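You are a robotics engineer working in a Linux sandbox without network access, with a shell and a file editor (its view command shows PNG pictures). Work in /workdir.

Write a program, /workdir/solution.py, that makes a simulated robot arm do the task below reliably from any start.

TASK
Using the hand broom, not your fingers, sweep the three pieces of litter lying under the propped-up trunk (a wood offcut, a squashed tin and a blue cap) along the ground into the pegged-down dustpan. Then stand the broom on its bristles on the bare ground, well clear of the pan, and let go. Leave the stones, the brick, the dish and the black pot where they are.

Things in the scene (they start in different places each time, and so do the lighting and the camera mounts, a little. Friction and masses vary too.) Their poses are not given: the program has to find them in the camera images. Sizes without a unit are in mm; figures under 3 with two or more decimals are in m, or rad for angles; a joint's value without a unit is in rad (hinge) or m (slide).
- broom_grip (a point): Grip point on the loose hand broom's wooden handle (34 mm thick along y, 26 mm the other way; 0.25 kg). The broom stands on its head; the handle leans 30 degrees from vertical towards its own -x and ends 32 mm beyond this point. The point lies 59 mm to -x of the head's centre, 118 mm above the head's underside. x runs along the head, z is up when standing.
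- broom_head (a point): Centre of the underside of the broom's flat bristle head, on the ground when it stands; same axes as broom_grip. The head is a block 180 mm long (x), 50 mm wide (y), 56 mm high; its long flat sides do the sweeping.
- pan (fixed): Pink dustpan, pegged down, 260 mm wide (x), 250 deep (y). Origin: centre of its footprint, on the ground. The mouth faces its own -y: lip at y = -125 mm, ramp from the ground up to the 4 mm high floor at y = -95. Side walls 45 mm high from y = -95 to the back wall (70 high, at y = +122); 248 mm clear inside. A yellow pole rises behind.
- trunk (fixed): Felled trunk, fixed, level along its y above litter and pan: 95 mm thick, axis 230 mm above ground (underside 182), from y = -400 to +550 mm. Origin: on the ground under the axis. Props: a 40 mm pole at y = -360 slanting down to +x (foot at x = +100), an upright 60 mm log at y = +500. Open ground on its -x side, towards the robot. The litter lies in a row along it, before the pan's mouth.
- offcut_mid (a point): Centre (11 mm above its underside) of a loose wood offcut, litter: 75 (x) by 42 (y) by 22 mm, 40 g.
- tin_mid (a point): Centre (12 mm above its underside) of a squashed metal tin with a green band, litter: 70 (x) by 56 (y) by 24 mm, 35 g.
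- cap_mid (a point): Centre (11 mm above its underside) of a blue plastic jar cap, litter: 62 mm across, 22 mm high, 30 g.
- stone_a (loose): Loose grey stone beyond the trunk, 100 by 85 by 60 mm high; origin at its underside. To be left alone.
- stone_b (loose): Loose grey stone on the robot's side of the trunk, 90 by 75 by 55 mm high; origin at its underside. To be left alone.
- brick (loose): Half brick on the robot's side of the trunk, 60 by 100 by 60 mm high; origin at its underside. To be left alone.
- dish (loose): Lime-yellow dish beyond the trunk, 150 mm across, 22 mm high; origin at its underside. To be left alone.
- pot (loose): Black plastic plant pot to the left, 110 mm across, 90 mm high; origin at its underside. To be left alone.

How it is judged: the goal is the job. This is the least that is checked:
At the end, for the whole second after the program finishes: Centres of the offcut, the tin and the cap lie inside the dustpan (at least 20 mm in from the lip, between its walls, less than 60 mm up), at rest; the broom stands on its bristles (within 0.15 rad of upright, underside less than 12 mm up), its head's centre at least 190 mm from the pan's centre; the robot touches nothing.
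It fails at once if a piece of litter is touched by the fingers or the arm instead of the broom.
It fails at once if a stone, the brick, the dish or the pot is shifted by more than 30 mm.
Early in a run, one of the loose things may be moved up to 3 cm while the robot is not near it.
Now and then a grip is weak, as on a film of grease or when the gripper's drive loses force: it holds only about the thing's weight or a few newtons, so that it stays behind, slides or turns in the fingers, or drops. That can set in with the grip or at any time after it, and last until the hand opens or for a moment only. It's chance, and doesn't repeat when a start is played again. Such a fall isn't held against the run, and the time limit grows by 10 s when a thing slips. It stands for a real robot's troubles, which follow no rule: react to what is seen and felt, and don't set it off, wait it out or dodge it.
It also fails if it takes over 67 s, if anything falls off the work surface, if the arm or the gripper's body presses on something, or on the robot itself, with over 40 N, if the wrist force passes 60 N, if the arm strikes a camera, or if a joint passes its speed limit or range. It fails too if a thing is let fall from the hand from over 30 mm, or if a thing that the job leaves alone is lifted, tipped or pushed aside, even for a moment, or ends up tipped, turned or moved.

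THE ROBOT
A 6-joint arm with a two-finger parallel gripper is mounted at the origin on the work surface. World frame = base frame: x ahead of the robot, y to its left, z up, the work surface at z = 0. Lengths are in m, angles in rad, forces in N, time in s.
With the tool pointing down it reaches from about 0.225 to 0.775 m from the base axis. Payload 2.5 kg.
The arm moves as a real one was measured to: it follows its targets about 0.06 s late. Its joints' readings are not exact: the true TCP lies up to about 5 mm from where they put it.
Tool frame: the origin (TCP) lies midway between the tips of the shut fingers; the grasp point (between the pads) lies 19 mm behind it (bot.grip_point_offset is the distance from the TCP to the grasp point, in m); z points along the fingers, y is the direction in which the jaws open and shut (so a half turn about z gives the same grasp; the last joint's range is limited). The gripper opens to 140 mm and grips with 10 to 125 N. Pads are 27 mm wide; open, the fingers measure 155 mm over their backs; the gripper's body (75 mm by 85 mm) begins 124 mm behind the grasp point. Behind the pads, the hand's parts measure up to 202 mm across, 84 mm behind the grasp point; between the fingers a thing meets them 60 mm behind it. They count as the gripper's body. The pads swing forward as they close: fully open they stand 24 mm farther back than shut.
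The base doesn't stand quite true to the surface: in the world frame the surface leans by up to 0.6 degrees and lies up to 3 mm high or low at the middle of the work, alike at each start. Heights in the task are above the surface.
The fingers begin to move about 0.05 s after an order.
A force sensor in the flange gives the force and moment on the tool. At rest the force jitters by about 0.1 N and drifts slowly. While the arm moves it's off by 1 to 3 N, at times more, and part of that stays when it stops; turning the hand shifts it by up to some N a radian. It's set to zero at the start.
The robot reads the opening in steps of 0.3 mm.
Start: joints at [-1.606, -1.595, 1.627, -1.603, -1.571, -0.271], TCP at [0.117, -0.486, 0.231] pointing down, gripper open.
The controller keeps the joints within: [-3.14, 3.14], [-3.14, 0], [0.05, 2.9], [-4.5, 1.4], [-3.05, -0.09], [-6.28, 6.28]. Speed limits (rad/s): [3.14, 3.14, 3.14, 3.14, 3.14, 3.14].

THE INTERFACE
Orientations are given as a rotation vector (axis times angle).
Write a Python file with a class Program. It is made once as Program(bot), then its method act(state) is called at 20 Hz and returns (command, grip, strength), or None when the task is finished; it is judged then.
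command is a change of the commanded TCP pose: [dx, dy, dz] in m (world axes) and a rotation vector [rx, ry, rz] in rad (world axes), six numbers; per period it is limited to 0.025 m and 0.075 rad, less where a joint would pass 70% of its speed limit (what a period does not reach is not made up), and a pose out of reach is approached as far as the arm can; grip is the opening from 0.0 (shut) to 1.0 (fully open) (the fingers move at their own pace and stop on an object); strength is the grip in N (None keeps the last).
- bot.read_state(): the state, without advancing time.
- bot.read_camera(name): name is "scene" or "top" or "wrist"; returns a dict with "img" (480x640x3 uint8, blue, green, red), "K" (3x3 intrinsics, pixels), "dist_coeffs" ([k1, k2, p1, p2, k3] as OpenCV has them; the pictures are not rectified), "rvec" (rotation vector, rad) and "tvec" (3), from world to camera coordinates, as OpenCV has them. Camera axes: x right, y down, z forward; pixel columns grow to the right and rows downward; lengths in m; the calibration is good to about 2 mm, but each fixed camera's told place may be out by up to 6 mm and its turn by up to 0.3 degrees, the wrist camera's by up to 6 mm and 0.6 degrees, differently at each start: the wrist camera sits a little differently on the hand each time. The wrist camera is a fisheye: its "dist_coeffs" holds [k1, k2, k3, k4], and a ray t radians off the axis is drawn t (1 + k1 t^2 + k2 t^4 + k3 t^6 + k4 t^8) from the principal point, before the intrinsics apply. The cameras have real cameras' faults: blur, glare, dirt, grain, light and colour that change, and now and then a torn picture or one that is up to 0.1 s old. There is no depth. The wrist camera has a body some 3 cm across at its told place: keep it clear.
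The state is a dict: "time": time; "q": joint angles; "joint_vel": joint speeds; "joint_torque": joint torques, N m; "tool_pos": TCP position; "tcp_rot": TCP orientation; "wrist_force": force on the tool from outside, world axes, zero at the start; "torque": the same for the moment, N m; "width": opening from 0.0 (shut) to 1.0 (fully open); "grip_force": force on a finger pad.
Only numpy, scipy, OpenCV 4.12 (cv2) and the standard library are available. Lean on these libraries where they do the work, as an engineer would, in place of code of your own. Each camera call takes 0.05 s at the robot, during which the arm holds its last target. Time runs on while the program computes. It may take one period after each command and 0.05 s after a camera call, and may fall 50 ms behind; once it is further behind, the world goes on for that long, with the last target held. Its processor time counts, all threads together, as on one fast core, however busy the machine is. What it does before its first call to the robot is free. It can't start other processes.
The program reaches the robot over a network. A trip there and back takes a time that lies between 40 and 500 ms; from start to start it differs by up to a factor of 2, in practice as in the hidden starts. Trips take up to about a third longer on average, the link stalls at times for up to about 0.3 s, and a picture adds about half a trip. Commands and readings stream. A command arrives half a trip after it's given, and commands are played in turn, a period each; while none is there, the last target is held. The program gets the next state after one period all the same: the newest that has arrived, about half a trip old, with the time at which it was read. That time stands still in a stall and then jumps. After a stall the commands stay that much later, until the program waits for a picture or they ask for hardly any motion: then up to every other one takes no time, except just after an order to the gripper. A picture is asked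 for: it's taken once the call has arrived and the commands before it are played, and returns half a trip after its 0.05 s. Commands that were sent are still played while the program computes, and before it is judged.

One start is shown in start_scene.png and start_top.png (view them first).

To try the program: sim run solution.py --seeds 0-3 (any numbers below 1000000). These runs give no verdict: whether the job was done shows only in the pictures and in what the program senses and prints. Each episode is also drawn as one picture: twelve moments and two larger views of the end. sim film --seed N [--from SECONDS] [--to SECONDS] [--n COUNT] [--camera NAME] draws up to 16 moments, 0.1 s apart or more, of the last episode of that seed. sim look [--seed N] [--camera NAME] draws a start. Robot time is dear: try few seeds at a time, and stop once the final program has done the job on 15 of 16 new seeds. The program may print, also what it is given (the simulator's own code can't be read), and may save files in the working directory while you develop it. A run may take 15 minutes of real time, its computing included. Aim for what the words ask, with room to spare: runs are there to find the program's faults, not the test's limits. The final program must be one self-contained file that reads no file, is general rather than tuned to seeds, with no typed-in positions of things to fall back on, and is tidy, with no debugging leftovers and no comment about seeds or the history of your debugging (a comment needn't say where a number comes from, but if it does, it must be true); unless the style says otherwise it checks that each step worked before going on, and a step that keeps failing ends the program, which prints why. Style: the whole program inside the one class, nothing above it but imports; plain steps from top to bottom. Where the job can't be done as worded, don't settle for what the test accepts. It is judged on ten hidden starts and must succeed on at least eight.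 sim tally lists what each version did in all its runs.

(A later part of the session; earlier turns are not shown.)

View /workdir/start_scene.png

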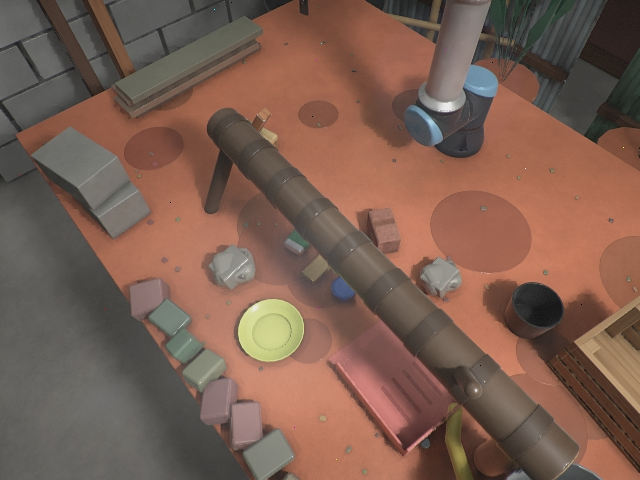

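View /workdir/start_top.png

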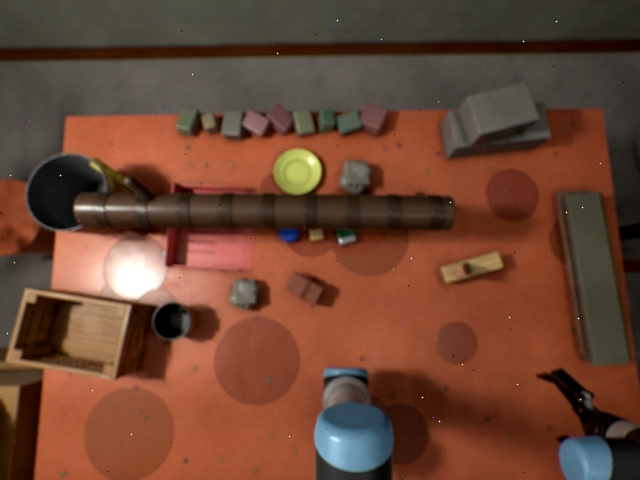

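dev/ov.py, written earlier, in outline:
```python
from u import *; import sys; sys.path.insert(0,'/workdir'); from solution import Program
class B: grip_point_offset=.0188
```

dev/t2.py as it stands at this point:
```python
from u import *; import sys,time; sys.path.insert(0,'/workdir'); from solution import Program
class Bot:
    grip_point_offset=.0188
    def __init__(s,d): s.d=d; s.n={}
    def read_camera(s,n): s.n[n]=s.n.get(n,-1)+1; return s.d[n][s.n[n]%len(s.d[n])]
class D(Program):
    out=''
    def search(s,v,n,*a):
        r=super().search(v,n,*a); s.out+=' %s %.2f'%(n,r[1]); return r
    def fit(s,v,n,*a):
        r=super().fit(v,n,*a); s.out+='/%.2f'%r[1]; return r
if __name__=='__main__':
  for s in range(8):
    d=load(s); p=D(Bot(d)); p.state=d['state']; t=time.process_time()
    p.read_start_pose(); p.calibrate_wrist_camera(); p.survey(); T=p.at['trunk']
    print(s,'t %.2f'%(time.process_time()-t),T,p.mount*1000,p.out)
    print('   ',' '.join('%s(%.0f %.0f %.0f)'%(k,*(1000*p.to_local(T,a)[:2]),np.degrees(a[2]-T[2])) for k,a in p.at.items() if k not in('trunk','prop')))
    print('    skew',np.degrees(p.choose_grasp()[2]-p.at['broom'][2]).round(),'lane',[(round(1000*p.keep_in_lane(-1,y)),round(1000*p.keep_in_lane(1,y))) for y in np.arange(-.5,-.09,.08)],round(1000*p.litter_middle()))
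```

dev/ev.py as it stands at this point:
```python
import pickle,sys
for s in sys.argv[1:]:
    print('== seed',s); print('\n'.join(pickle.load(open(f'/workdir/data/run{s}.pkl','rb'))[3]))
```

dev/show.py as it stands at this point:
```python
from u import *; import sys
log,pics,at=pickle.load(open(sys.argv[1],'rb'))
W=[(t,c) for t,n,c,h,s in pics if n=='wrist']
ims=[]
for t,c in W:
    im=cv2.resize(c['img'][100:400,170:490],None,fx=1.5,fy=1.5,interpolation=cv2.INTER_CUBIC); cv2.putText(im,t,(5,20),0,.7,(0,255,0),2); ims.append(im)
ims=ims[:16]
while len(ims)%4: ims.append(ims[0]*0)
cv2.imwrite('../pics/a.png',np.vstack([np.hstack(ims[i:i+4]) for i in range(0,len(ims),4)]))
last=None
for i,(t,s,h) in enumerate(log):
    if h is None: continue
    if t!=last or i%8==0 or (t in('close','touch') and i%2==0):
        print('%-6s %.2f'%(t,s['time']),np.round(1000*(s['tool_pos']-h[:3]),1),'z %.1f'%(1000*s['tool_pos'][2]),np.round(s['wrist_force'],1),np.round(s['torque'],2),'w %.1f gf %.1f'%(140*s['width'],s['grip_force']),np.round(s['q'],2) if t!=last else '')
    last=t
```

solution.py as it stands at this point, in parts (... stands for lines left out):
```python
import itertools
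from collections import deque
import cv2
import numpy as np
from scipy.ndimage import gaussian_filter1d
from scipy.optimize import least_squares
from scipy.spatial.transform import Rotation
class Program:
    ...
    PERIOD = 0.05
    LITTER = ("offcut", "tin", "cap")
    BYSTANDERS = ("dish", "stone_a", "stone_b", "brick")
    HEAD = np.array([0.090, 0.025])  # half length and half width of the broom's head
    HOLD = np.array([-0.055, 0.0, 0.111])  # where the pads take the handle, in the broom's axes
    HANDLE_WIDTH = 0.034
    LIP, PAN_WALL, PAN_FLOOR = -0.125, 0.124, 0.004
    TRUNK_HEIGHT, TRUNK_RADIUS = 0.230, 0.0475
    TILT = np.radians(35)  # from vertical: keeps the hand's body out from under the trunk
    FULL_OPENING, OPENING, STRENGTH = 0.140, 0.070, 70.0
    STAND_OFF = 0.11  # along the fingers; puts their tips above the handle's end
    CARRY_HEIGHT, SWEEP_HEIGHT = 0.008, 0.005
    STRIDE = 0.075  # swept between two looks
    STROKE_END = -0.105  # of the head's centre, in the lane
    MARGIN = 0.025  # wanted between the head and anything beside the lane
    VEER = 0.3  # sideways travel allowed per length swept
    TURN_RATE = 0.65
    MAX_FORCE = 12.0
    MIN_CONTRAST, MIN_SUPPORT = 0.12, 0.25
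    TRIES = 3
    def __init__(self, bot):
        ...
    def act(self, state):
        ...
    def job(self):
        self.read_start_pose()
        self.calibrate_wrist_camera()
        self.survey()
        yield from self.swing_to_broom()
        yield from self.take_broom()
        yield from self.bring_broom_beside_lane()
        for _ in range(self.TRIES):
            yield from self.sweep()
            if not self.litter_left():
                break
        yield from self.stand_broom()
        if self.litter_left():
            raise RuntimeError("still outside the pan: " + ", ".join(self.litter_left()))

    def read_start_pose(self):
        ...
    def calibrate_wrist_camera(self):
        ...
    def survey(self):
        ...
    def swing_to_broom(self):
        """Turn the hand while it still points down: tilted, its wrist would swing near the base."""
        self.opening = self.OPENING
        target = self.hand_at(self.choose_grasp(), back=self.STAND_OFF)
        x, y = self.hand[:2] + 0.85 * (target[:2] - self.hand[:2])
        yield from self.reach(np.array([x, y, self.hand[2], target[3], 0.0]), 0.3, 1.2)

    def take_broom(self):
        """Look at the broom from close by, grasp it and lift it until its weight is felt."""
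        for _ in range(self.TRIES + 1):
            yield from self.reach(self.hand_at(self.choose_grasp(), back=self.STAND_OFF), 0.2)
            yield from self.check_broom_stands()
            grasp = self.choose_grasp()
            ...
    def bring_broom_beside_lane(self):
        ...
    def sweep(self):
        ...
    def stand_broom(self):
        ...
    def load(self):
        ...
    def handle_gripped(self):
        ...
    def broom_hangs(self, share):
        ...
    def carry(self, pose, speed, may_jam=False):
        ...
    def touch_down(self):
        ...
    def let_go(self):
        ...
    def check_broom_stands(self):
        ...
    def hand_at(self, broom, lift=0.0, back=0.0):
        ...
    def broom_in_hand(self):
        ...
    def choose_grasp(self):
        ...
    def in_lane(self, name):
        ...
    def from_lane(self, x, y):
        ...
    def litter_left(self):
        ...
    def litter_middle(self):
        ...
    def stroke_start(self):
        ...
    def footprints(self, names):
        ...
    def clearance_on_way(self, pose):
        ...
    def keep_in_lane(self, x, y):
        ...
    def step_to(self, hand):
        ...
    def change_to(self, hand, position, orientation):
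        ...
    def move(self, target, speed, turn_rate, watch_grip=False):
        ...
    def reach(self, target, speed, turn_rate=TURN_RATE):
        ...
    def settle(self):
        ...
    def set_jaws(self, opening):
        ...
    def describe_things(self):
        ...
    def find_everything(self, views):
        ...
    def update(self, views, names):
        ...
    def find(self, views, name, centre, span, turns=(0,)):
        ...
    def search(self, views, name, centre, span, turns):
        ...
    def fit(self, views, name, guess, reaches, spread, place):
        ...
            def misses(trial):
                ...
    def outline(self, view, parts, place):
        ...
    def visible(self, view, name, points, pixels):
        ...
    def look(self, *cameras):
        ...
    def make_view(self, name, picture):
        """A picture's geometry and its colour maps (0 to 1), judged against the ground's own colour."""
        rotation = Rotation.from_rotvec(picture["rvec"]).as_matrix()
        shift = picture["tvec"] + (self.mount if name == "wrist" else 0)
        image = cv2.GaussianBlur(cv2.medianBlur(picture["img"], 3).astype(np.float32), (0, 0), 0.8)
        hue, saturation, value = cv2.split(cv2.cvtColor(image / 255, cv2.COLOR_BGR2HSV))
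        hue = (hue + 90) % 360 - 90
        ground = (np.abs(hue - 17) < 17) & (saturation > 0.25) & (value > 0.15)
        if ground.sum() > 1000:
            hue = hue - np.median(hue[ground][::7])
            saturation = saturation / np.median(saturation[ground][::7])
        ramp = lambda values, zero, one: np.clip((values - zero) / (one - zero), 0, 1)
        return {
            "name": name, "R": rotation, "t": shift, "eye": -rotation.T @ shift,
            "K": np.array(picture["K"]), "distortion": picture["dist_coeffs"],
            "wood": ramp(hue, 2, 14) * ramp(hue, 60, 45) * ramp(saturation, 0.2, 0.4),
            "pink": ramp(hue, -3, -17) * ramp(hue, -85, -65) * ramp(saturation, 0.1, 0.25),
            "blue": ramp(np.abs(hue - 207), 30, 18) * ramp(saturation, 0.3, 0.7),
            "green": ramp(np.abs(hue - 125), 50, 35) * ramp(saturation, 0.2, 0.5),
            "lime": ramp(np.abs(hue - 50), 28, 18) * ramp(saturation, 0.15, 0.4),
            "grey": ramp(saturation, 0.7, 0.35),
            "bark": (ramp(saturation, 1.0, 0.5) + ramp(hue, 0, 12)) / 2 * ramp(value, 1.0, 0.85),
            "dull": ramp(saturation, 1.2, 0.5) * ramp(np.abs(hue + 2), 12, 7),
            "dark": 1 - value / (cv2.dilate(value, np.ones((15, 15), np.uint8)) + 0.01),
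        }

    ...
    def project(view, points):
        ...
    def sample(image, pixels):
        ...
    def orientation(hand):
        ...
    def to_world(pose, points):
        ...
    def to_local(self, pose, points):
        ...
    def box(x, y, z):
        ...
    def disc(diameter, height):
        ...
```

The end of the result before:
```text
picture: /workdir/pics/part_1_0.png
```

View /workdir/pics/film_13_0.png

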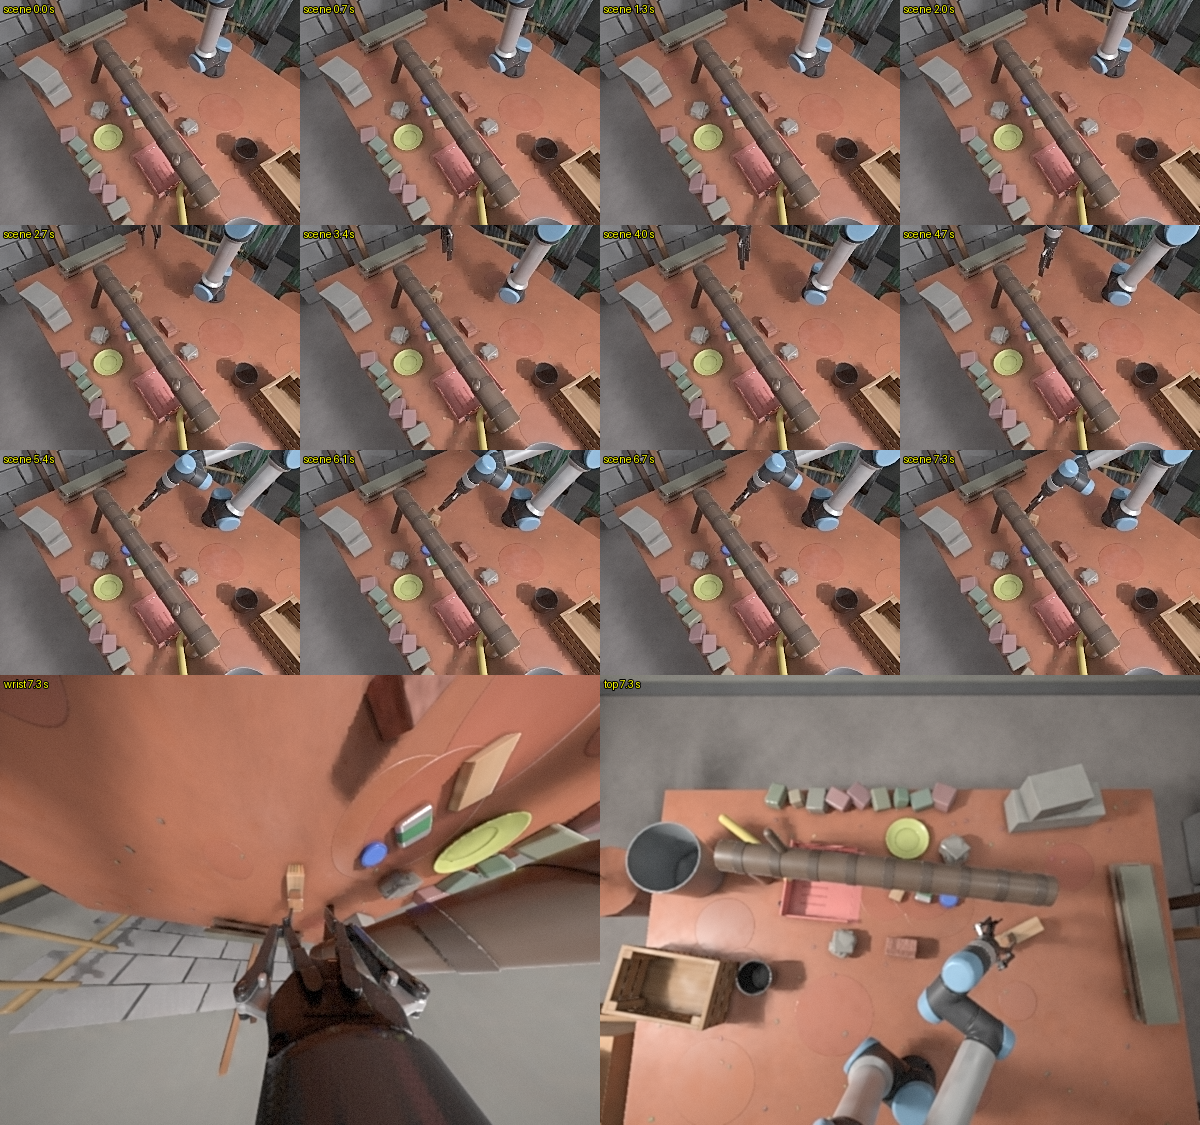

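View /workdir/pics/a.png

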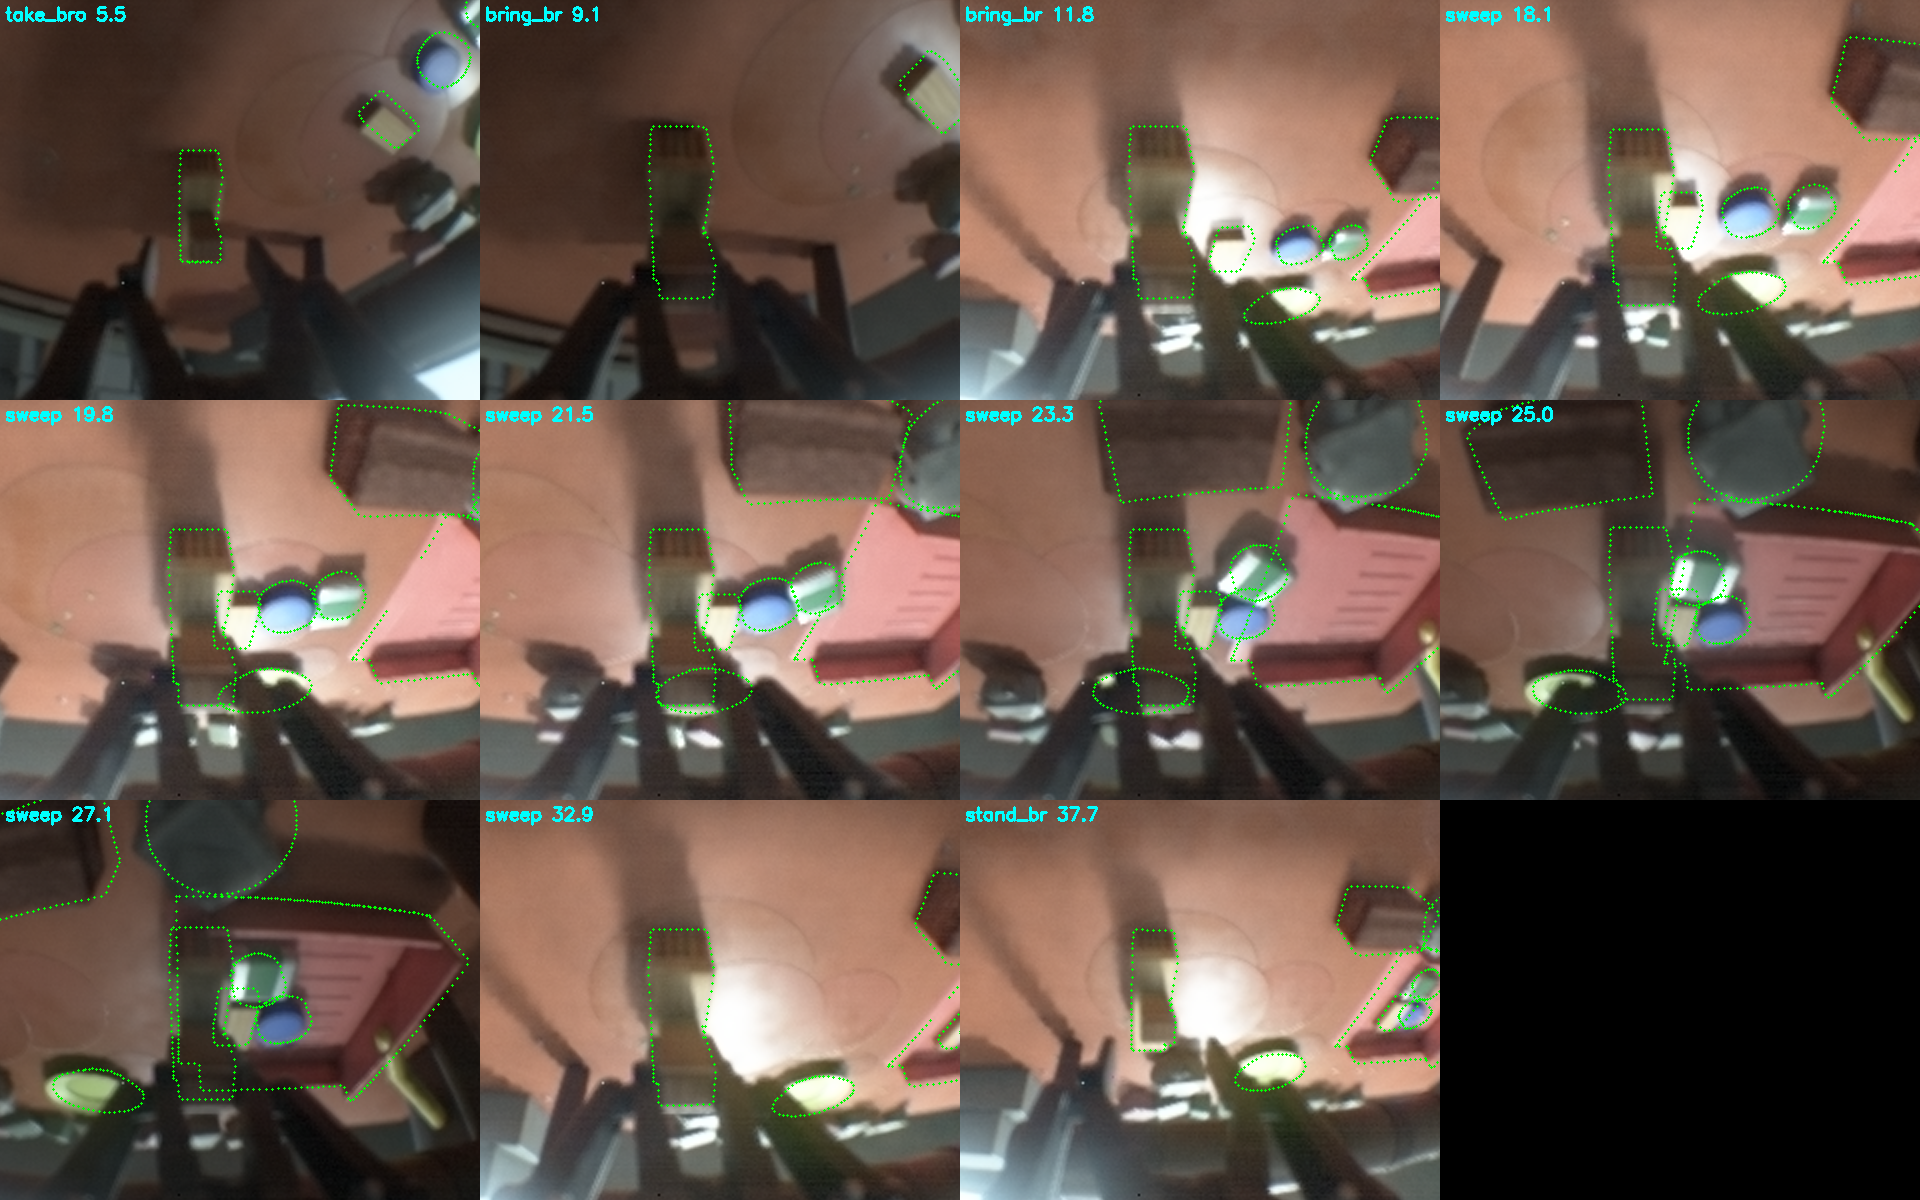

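```bash
cd /workdir; python3 - <<'E'
s=open('dev/wrap.txt').read()
s=s.replace("s.ev.append(m)","s.ev.append(m); s.put('ev',m)")
s=s.replace("        super().__init__(bot)\n","        s.fn='/workdir/data/r_%d_%d.pkl'%(time.time()%1e6,os.getpid()); s.f=open(s.fn,'wb'); print(s.fn)\n        super().__init__(bot)\n    def put(s,k,v):\n        pickle.dump((k,v),s.f); s.f.flush()\n")
s=s.replace("s.log.append((s.tag,st,s.hand,s.weight,s.bare_moment))","s.put('log',(s.tag,st,s.hand,s.weight,s.bare_moment))")
s=s.replace("f='/workdir/data/r_%d_%d.pkl'%(time.time()%1e6,os.getpid()); print(f, 'final',","print('final',")
s=s.replace("pickle.dump((s.log,s.pics,s.at,s.ev,s.mount),open(f,'wb'))","s.put('at',s.at)")
s=s.replace("s.pics.append((s.tag,n,c,s.hand,s.state,dict(s.at)));","s.put('pic',(s.tag,n,c,s.hand,s.state,dict(s.at))); s.put('mount',s.mount); s.put('at',dict(s.at));")
open('dev/wrap.txt','w').write(s)
E
cat > dev/run.sh <<'E'
#!/bin/bash
cd /workdir; cat solution.py dev/wrap.txt $2 > dev/dbg.py; sim run dev/dbg.py --seeds $1 | tee dev/out.txt | grep -v 'r_.*pkl\|printed:'
python3 - <<'P'
import re,os,pickle
for m in re.finditer(r'seed (\d+): .*?(/workdir/data/r_\S+pkl)',open('/workdir/dev/out.txt').read(),re.S):
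    d={k:[] for k in('log','pic','at','ev','mount')}; f=open(m[2],'rb')
    try:
        while 1: k,v=pickle.load(f); d[k].append(v)
    except Exception: pass
    pickle.dump((d['log'],d['pic'],d['at'][-1],d['ev'],d['mount'][-1]),open('/workdir/data/run%s.pkl'%m[1],'wb')); os.remove(m[2])
P
E
cat > dev/lookonly.txt <<'E'
def _j(s):
    s.read_start_pose(); s.calibrate_wrist_camera(); s.survey()
    yield from s.swing_to_broom(); s.tag='take_broom'
    yield from s.reach(s.hand_at(s.choose_grasp(), back=s.STAND_OFF), 0.2)
    yield from s.settle()
    s.look('wrist','top','scene','wrist')
    raise RuntimeError('look only')
Program.job=_j
E
dev/run.sh 0 dev/lookonly.txt;  dev/run.sh 5-7 dev/lookonly.txt; cd dev; cat > t3.py <<'E'
from ov import *; from t2 import D
rows=[]
for s in sys.argv[1:]:
    log,pics,at,ev,mount=pickle.load(open(f'/workdir/data/run{s}.pkl','rb'))
    p=D(B()); p.mount=mount
    t,n,c,h,st,a=[x for x in pics if x[0]=='take_broom' and x[1]=='wrist'][0]
    v=p.make_view(n,c); p.at=dict(a); ok=p.find([v],'broom',a['broom'],(.06,.06),range(-24,25,8))
    print(s,ok,p.out,(1000*p.to_local(a['broom'],p.at['broom'])[:2]).round(1),np.degrees(p.at['broom'][2]-a['broom'][2]).round(1))
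    cr=lambda im:im[160*4:290*4,260*4:390*4]
    f=c['img'].astype(np.float32); hsv=cv2.cvtColor(f/255,cv2.COLOR_BGR2HSV)
    g=lambda m:cr(cv2.resize(cv2.cvtColor((np.clip(m,0,1)*255).astype(np.uint8),cv2.COLOR_GRAY2BGR),None,fx=4,fy=4))
    rows.append(np.hstack([cr(draw(p,v,c['img'],p.at,['broom'])),g(v['wood']),g(((hsv[...,0]+90)%360-90)/70),cv2.resize(c['img'][:,80:560],(520,520))]))
cv2.imwrite('../pics/a.png',np.vstack(rows))
E
python3 t3.py 0 5 6 7
```

View /workdir/pics/a.png

```text
seed 0: ran (8.29 s, 0.32 s of it while the program computed)
  peaks (forces smoothed over 0.04 s; joint_speed as a share of its limit): {'wrist_N': 1.94, 'joint_speed': 0.48}
    Stopped: look only.
    final {'offcut': [-4.0, -252.0], 'tin': [-8.0, -348.0], 'cap': [-16.0, -428.0], 'broom': [-135.0, -630.0]}
seed 0 drawn, picture: /workdir/pics/film_14_0.png
1 run
seed 5: ran (7.82 s, 0.34 s of it while the program computed)
  peaks (forces smoothed over 0.04 s; joint_speed as a share of its limit): {'wrist_N': 2.22, 'joint_speed': 0.48}
    Stopped: look only.
    final {'offcut': [4.0, -396.0], 'tin': [16.0, -300.0], 'cap': [12.0, -220.0], 'broom': [-96.0, -653.0]}
seed 6: ran (7.97 s, 0.34 s of it while the program computed)
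  peaks (forces smoothed over 0.04 s; joint_speed as a share of its limit): {'wrist_N': 0.93, 'joint_speed': 0.45}
    Stopped: look only.
    final {'offcut': [-16.0, -312.0], 'tin': [-12.0, -236.0], 'cap': [12.0, -412.0], 'broom': [-124.0, -697.0]}
seed 7: ran (8.45 s, 0.33 s of it while the program computed)
  peaks (forces smoothed over 0.04 s; joint_speed as a share of its limit): {'wrist_N': 1.08, 'joint_speed': 0.47}
    Stopped: look only.
    final {'offcut': [4.0, -428.0], 'tin': [8.0, -248.0], 'cap': [-4.0, -336.0], 'broom': [-134.0, -729.0]}
seed 5 drawn, picture: /workdir/pics/film_17_5.png
seed 6 drawn, picture: /workdir/pics/film_17_6.png
seed 7 drawn, picture: /workdir/pics/film_17_7.png
3 run
0 True  broom 0.15/0.45 [46.6 -1.9] -11.6
5 True  broom 0.43/0.81 [-19.5 -18.6] 0.3
6 True  broom 0.49/0.98 [18.4 15.8] 1.9
7 True  broom 0.53/1.00 [ 23.3 -17.2] -3.8
```

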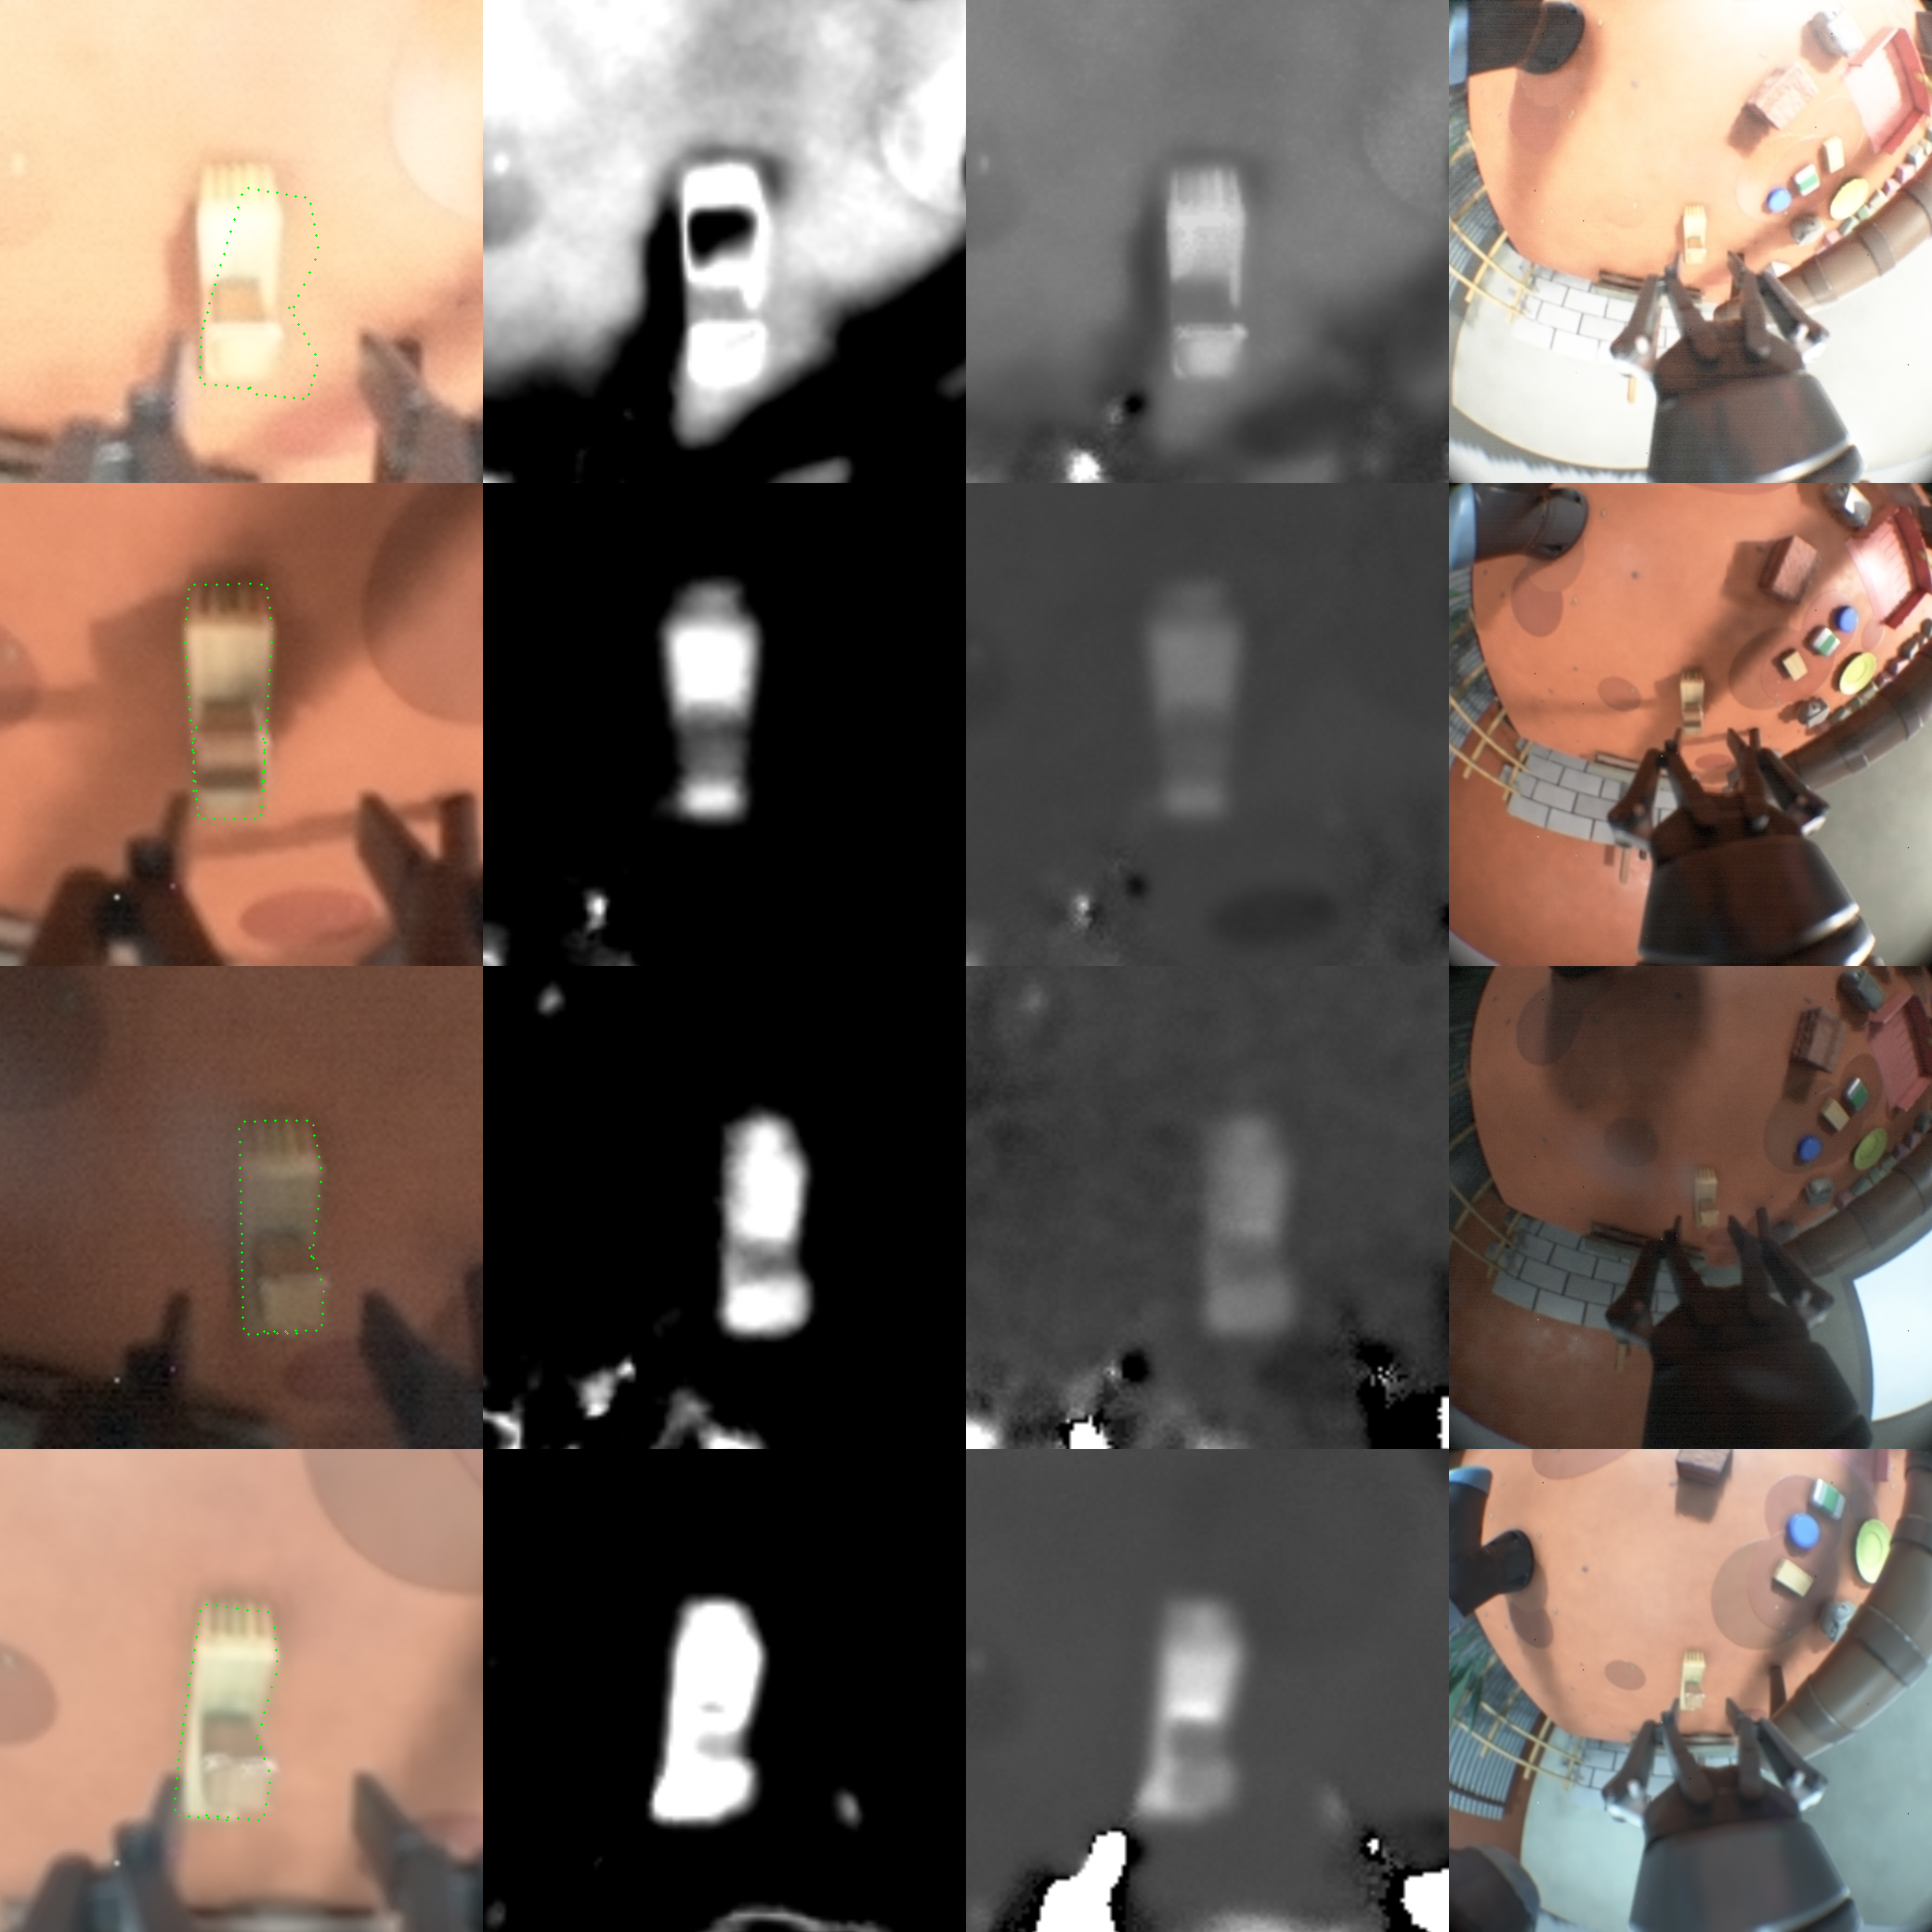

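```bash
cd /workdir; python3 - <<'E'
s=open('solution.py').read()
def rep(a,b):
    global s
    assert s.count(a)==1,a
    s=s.replace(a,b)
rep('''        ground = (np.abs(hue - 17)''','''        hue[image.min(axis=2) > 245] = 60  # warm colours pass through yellow as they burn out
        ground = (np.abs(hue - 17)''')
rep('''        return {
            "name": name''','''        # Glare turns the ground yellower, so wood must be yellower than the ground around it.
        around = cv2.morphologyEx(cv2.blur(hue, (5, 5)), cv2.MORPH_OPEN, np.ones((35, 35), np.uint8))
        coloured = np.maximum(ramp(saturation, 0.2, 0.4), ramp(value, 0.85, 0.95))
        return {
            "name": name''')
rep('''ramp(hue, 2, 14) * ramp(hue, 60, 45) * ramp(saturation, 0.2, 0.4)''','''ramp(hue - np.maximum(around, 0), 2, 14) * ramp(hue, 62, 50) * coloured''')
open('solution.py','w').write(s)
E
cd dev; cat > t3.py <<'E'
from ov import *; from t2 import D
rows=[]
for s in sys.argv[1:]:
    log,pics,at,ev,mount=pickle.load(open(f'/workdir/data/run{s}.pkl','rb'))
    p=D(B()); p.mount=mount
    P={x[1]:x for x in pics if x[0]=='take_broom'}; a=P['wrist'][5]; V={n:p.make_view(n,P[n][2]) for n in P}; r=[]
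    for ns in (['top'],['scene'],['top','scene'],['wrist','top','scene'],['wrist']):
        if any(n not in V for n in ns): continue
        p.out='';p.at=dict(a); ok=p.find([V[n] for n in ns],'broom',a['broom'],(.06,.06),range(-24,25,8))
        print(s,ns,ok,p.out,(1000*p.to_local(a['broom'],p.at['broom'])[:2]).round(1),np.degrees(p.at['broom'][2]-a['broom'][2]).round(1))
    for n in ('wrist','top','scene'):
        m=n if n in V else 'wrist'; v=V[m]; c=P[m][2]; u=p.project(v,np.r_[p.at['broom'][:2],.05]).astype(int)
        cr=lambda im:im[(u[1]-50)*3:(u[1]+50)*3,(u[0]-50)*3:(u[0]+50)*3]
        g=lambda m:cr(cv2.resize(cv2.cvtColor((np.clip(m,0,1)*255).astype(np.uint8),cv2.COLOR_GRAY2BGR),None,fx=3,fy=3))
        r+=[cr(draw(p,v,c['img'],p.at,['broom'],3)),g(v['wood'])]
    rows.append(np.hstack(r))
cv2.imwrite('../pics/a.png',np.vstack(rows))
E
python3 t3.py 0 5 6 7 1; python3 t2.py | grep ' t '
```

View /workdir/pics/a.png

```text
0 ['top'] True  broom 0.52/1.00 [18.3 -4.7] -0.3
0 ['scene'] True  broom 0.26/0.84 [ 15.6 -12.4] 2.0
0 ['top', 'scene'] True  broom 0.47/0.92 [17. -5.] -0.0
0 ['wrist', 'top', 'scene'] True  broom 0.47/0.84 [18.  -7.1] 2.3
0 ['wrist'] True  broom 0.38/0.84 [30.3 -8.3] 2.0
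5 ['top'] True  broom 0.59/0.94 [-29.4 -17.4] 0.1
5 ['scene'] True  broom 0.41/0.70 [-19.9 -17.1] 1.2
5 ['top', 'scene'] True  broom 0.57/0.82 [-24.  -17.5] 0.6
5 ['wrist', 'top', 'scene'] True  broom 0.54/0.80 [-22.6 -18. ] 0.7
5 ['wrist'] True  broom 0.41/0.78 [-19.3 -19.2] -0.1
6 ['top'] True  broom 0.54/0.87 [12.8 17. ] 0.3
6 ['scene'] True  broom 0.25/0.83 [13.2 24.5] 1.6
6 ['top', 'scene'] True  broom 0.53/0.87 [13.9 18.9] -0.5
6 ['wrist', 'top', 'scene'] True  broom 0.56/0.90 [16.7 15.7] 1.4
6 ['wrist'] True  broom 0.50/0.96 [18.9 15.9] 2.4
7 ['top'] True  broom 0.58/1.00 [  9.7 -13.5] -0.3
7 ['scene'] True  broom 0.28/0.62 [  3.6 -18.3] -1.8
7 ['top', 'scene'] True  broom 0.54/0.86 [  7.  -14.6] -0.1
7 ['wrist', 'top', 'scene'] True  broom 0.58/0.85 [ 15.6 -15.3] -1.2
7 ['wrist'] True  broom 0.53/1.00 [ 23.  -16.9] -3.4
1 ['wrist'] True  broom 0.47/0.72 [28.   6.9] -0.3
0 t 0.53 [ 0.609   0.0062 -0.1215] [ 3.3985  5.4765 -2.7746] /0.55 trunk 0.42/0.68 pan 0.43/0.63 broom 0.50/0.91 dish 0.78/0.85 stone_a 0.66 stone_b 0.63 brick 0.14/0.53 offcut 0.41 tin 0.20 cap 0.31
1 t 0.54 [0.6089 0.1138 0.0876] [-1.8325  4.012  -1.6532] /0.62 trunk 0.44/0.73 pan 0.50/0.91 broom 0.56/0.82 dish 0.54/0.92 stone_a 0.68 stone_b 0.68 brick 0.15/0.47 offcut 0.68 tin 0.48 cap 0.70
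2 t 0.53 [ 0.5992  0.0151 -0.105 ] [ 2.5028  5.711  -0.675 ] /0.59 trunk 0.40/0.64 pan 0.44/0.55 broom 0.53/0.89 dish 0.77/0.88 stone_a 0.68 stone_b 0.64 brick 0.17/0.64 offcut 0.49 tin 0.37 cap 0.38
3 t 0.51 [0.5916 0.0011 0.0038] [ 1.6589  2.0073 -3.734 ] /0.71 trunk 0.38/0.65 pan 0.53/0.76 broom 0.61/0.91 dish 0.81/0.97 stone_a 0.73 stone_b 0.69 brick 0.18/0.66 offcut 0.57 tin 0.29 cap 0.52
4 t 0.52 [ 0.6197  0.0471 -0.1131] [ 2.0262  0.0329 -0.0208] /0.69 trunk 0.46/0.62 pan 0.36/0.74 broom 0.65/0.99 dish 0.81/0.99 stone_a 0.72 stone_b 0.66 brick 0.27/0.79 offcut 0.61 tin 0.38 cap 0.48
5 t 0.50 [ 0.6206  0.092  -0.062 ] [ 3.0607 -2.2878 -1.5471] /0.65 trunk 0.33/0.66 pan 0.56/0.94 broom 0.58/0.84 dish 0.66/1.00 stone_a 0.70 stone_b 0.66 brick 0.27/0.73 offcut 0.65 tin 0.34 cap 0.62
6 t 0.53 [ 0.6099  0.0177 -0.0422] [ 3.6574  2.669  -4.8597] /0.55 trunk 0.38/0.63 pan 0.41/0.84 broom 0.51/0.84 dish 0.82/1.00 stone_a 0.68 stone_b 0.65 brick 0.16/0.62 offcut 0.59 tin 0.38 cap 0.63
7 t 0.51 [ 0.6076  0.1102 -0.082 ] [ 0.6415  2.3866 -3.9881] /0.73 trunk 0.39/0.60 pan 0.42/0.65 broom 0.58/0.95 dish 0.82/1.00 stone_a 0.58 stone_b 0.65 brick 0.23/0.67 offcut 0.55 tin 0.36 cap 0.49
```

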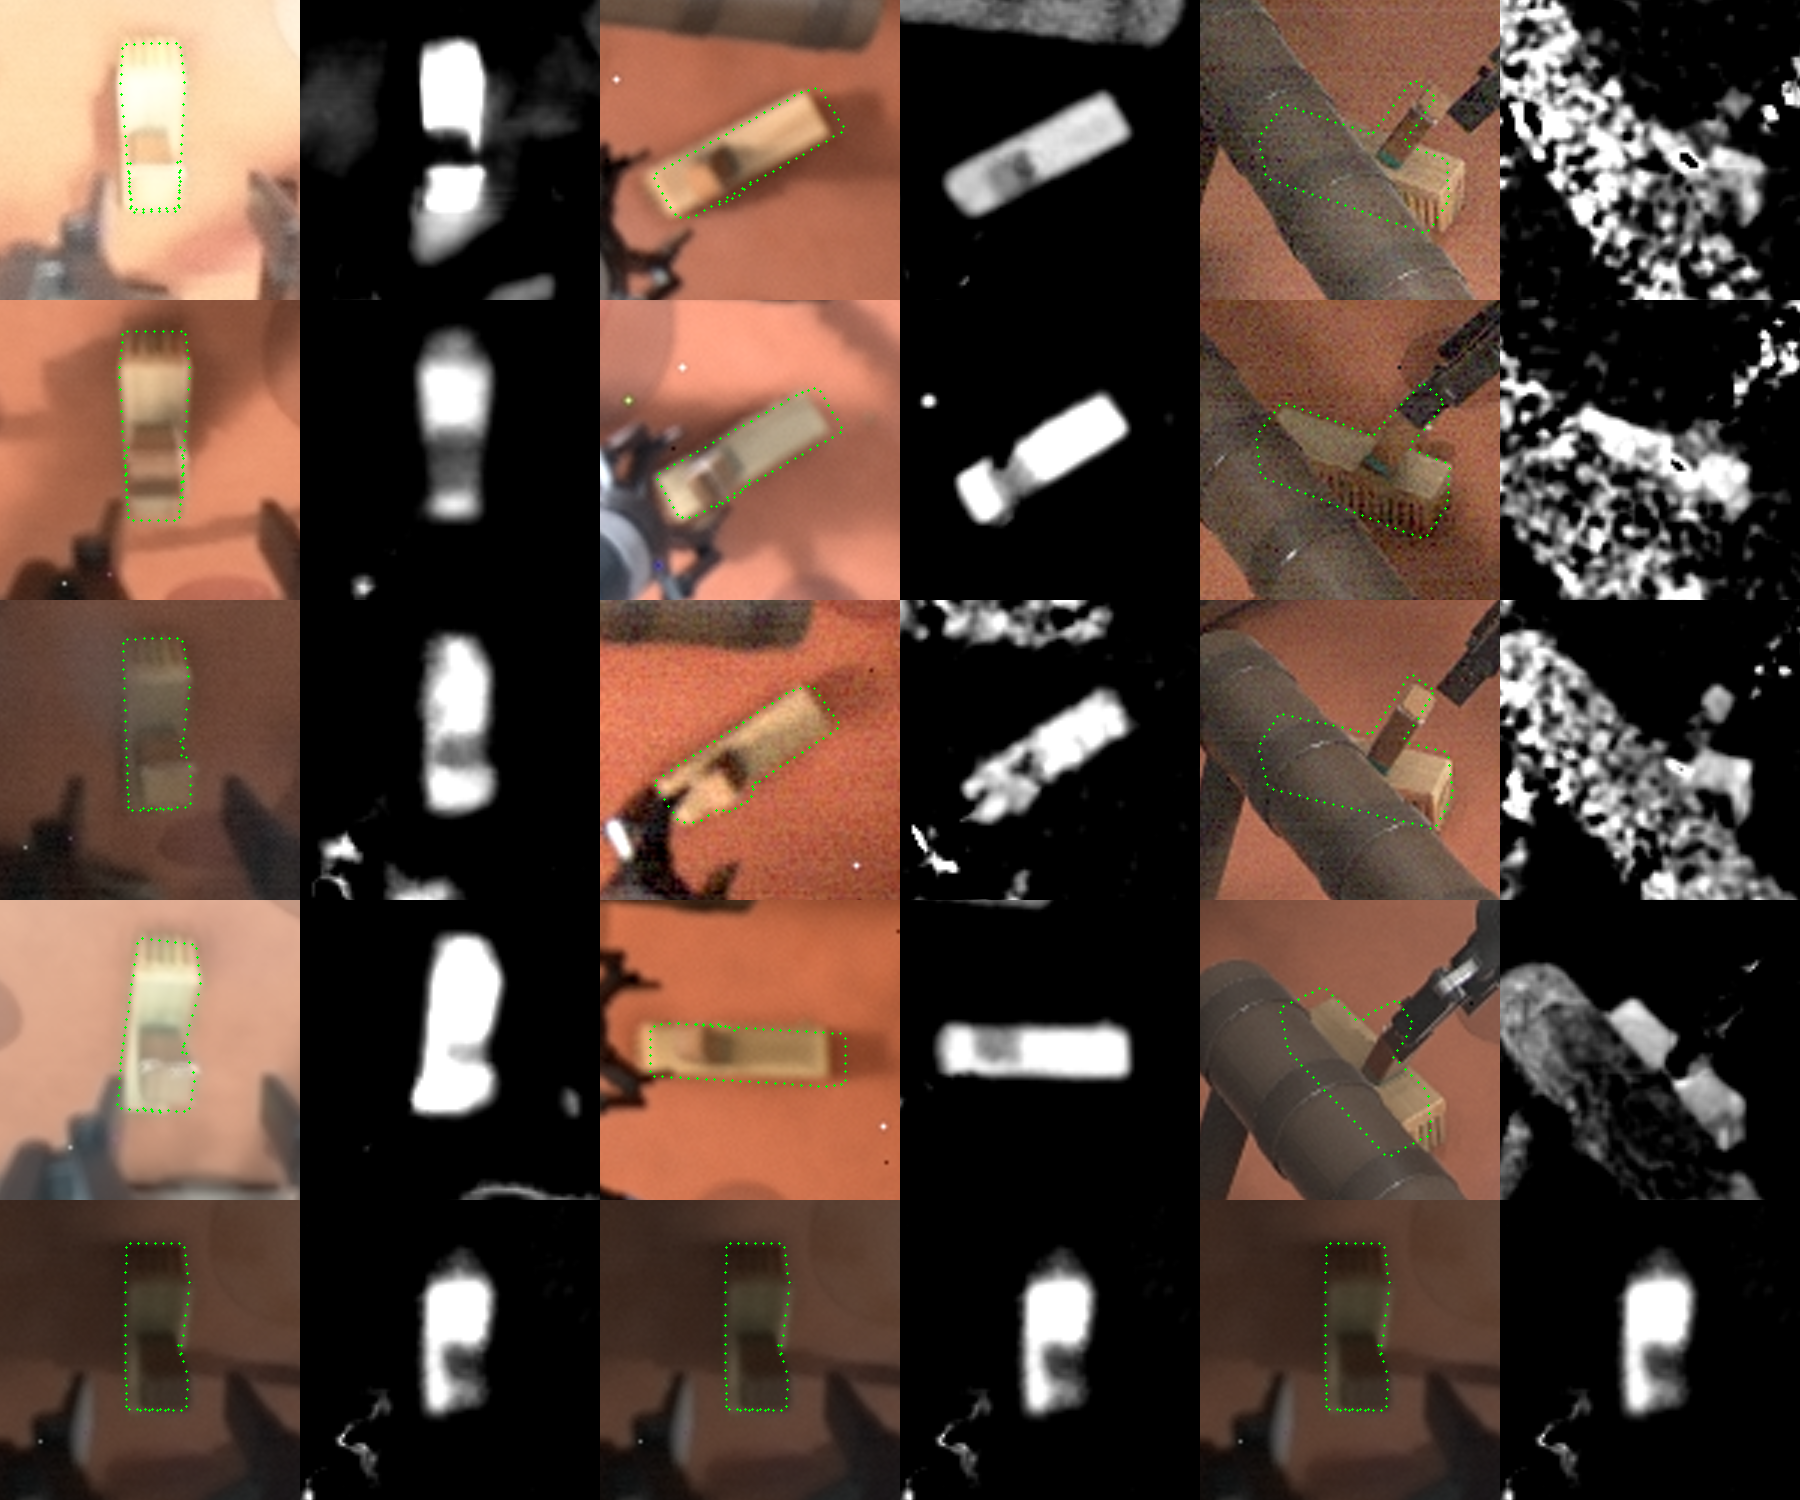

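```bash
cd /workdir/dev; cat > t4.py <<'E'
from ov import *; from t2 import D; import itertools
log,pics,at,ev,mount=pickle.load(open(f'/workdir/data/run{sys.argv[1]}.pkl','rb'))
p=D(B()); p.mount=mount; ims=[]
def wire(im,v,P,col,k):
    u=(p.project(v,P)*k+(k-1)/2).astype(int)
    for i in range(8):
        for j in (1,2,4):
            if not i&j: cv2.line(im,tuple(u[i].tolist()),tuple(u[i|j].tolist()),col,1)
for t,n,c,h,st,a in pics:
    if t not in('sweep','bring_broom_beside_lane'): continue
    v=p.make_view(n,c); p.at=dict(a); lift=h[2]-p.hand_at(a['broom'])[2]
    place=lambda pose,x:p.to_world(pose,x)+[0,0,lift]
    q,sup=p.fit([v],'broom',a['broom'],(6,3,3),(.03,.03,.02),place)
    print('%.1f'%st['time'],n,(1000*p.to_local(a['broom'],q)[:2]).round(1),'%.2f'%sup,'lift %.1f'%(1000*lift))
    if n=='wrist' and len(ims)<4:
        im=cv2.resize(cv2.convertScaleAbs(c['img'],alpha=float(sys.argv[2])),None,fx=6,fy=6,interpolation=cv2.INTER_CUBIC)
        for part in p.things['broom'][1]: wire(im,v,place(a['broom'],part),(0,255,0),6)
        ims.append(im[180*6:310*6,295*6:370*6])
cv2.imwrite('../pics/a.png',np.hstack(ims))
E
python3 t4.py 1 2
```

View /workdir/pics/a.png

```text
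9.1 scene [ 3.2 12.7] 0.45 lift 8.0
9.1 wrist [-2.9 -2.3] 0.62 lift 8.0
11.8 top [-4.8  9.5] 0.88 lift 8.0
11.8 scene [-1.1  4.3] 0.59 lift 8.0
11.8 wrist [1.  0.5] 0.49 lift 8.0
18.1 scene [-8.8  6.5] 0.56 lift 3.1
18.1 wrist [1.8 0.8] 0.35 lift 3.1
19.8 scene [-8.6  7.4] 0.70 lift 3.1
19.8 wrist [19.5 -0.5] 0.46 lift 3.1
21.5 scene [-9.   7.8] 0.70 lift 3.1
21.5 wrist [ 6.9 -1.2] 0.45 lift 3.1
23.3 scene [-9.2  8.3] 0.68 lift 3.1
23.3 wrist [-4.1 -0.8] 0.48 lift 3.1
25.0 scene [-11.   7.] 0.44 lift 7.1
25.0 wrist [-9.4 -0.5] 0.54 lift 7.1
27.1 scene [-13.7   6. ] 0.56 lift 7.1
27.1 wrist [-11.3   0.7] 0.48 lift 7.1
32.9 top [-3.7 11.7] 0.75 lift 3.1
32.9 scene [-6.2  2.8] 0.75 lift 3.1
32.9 wrist [2.2 0.6] 0.43 lift 3.1
```

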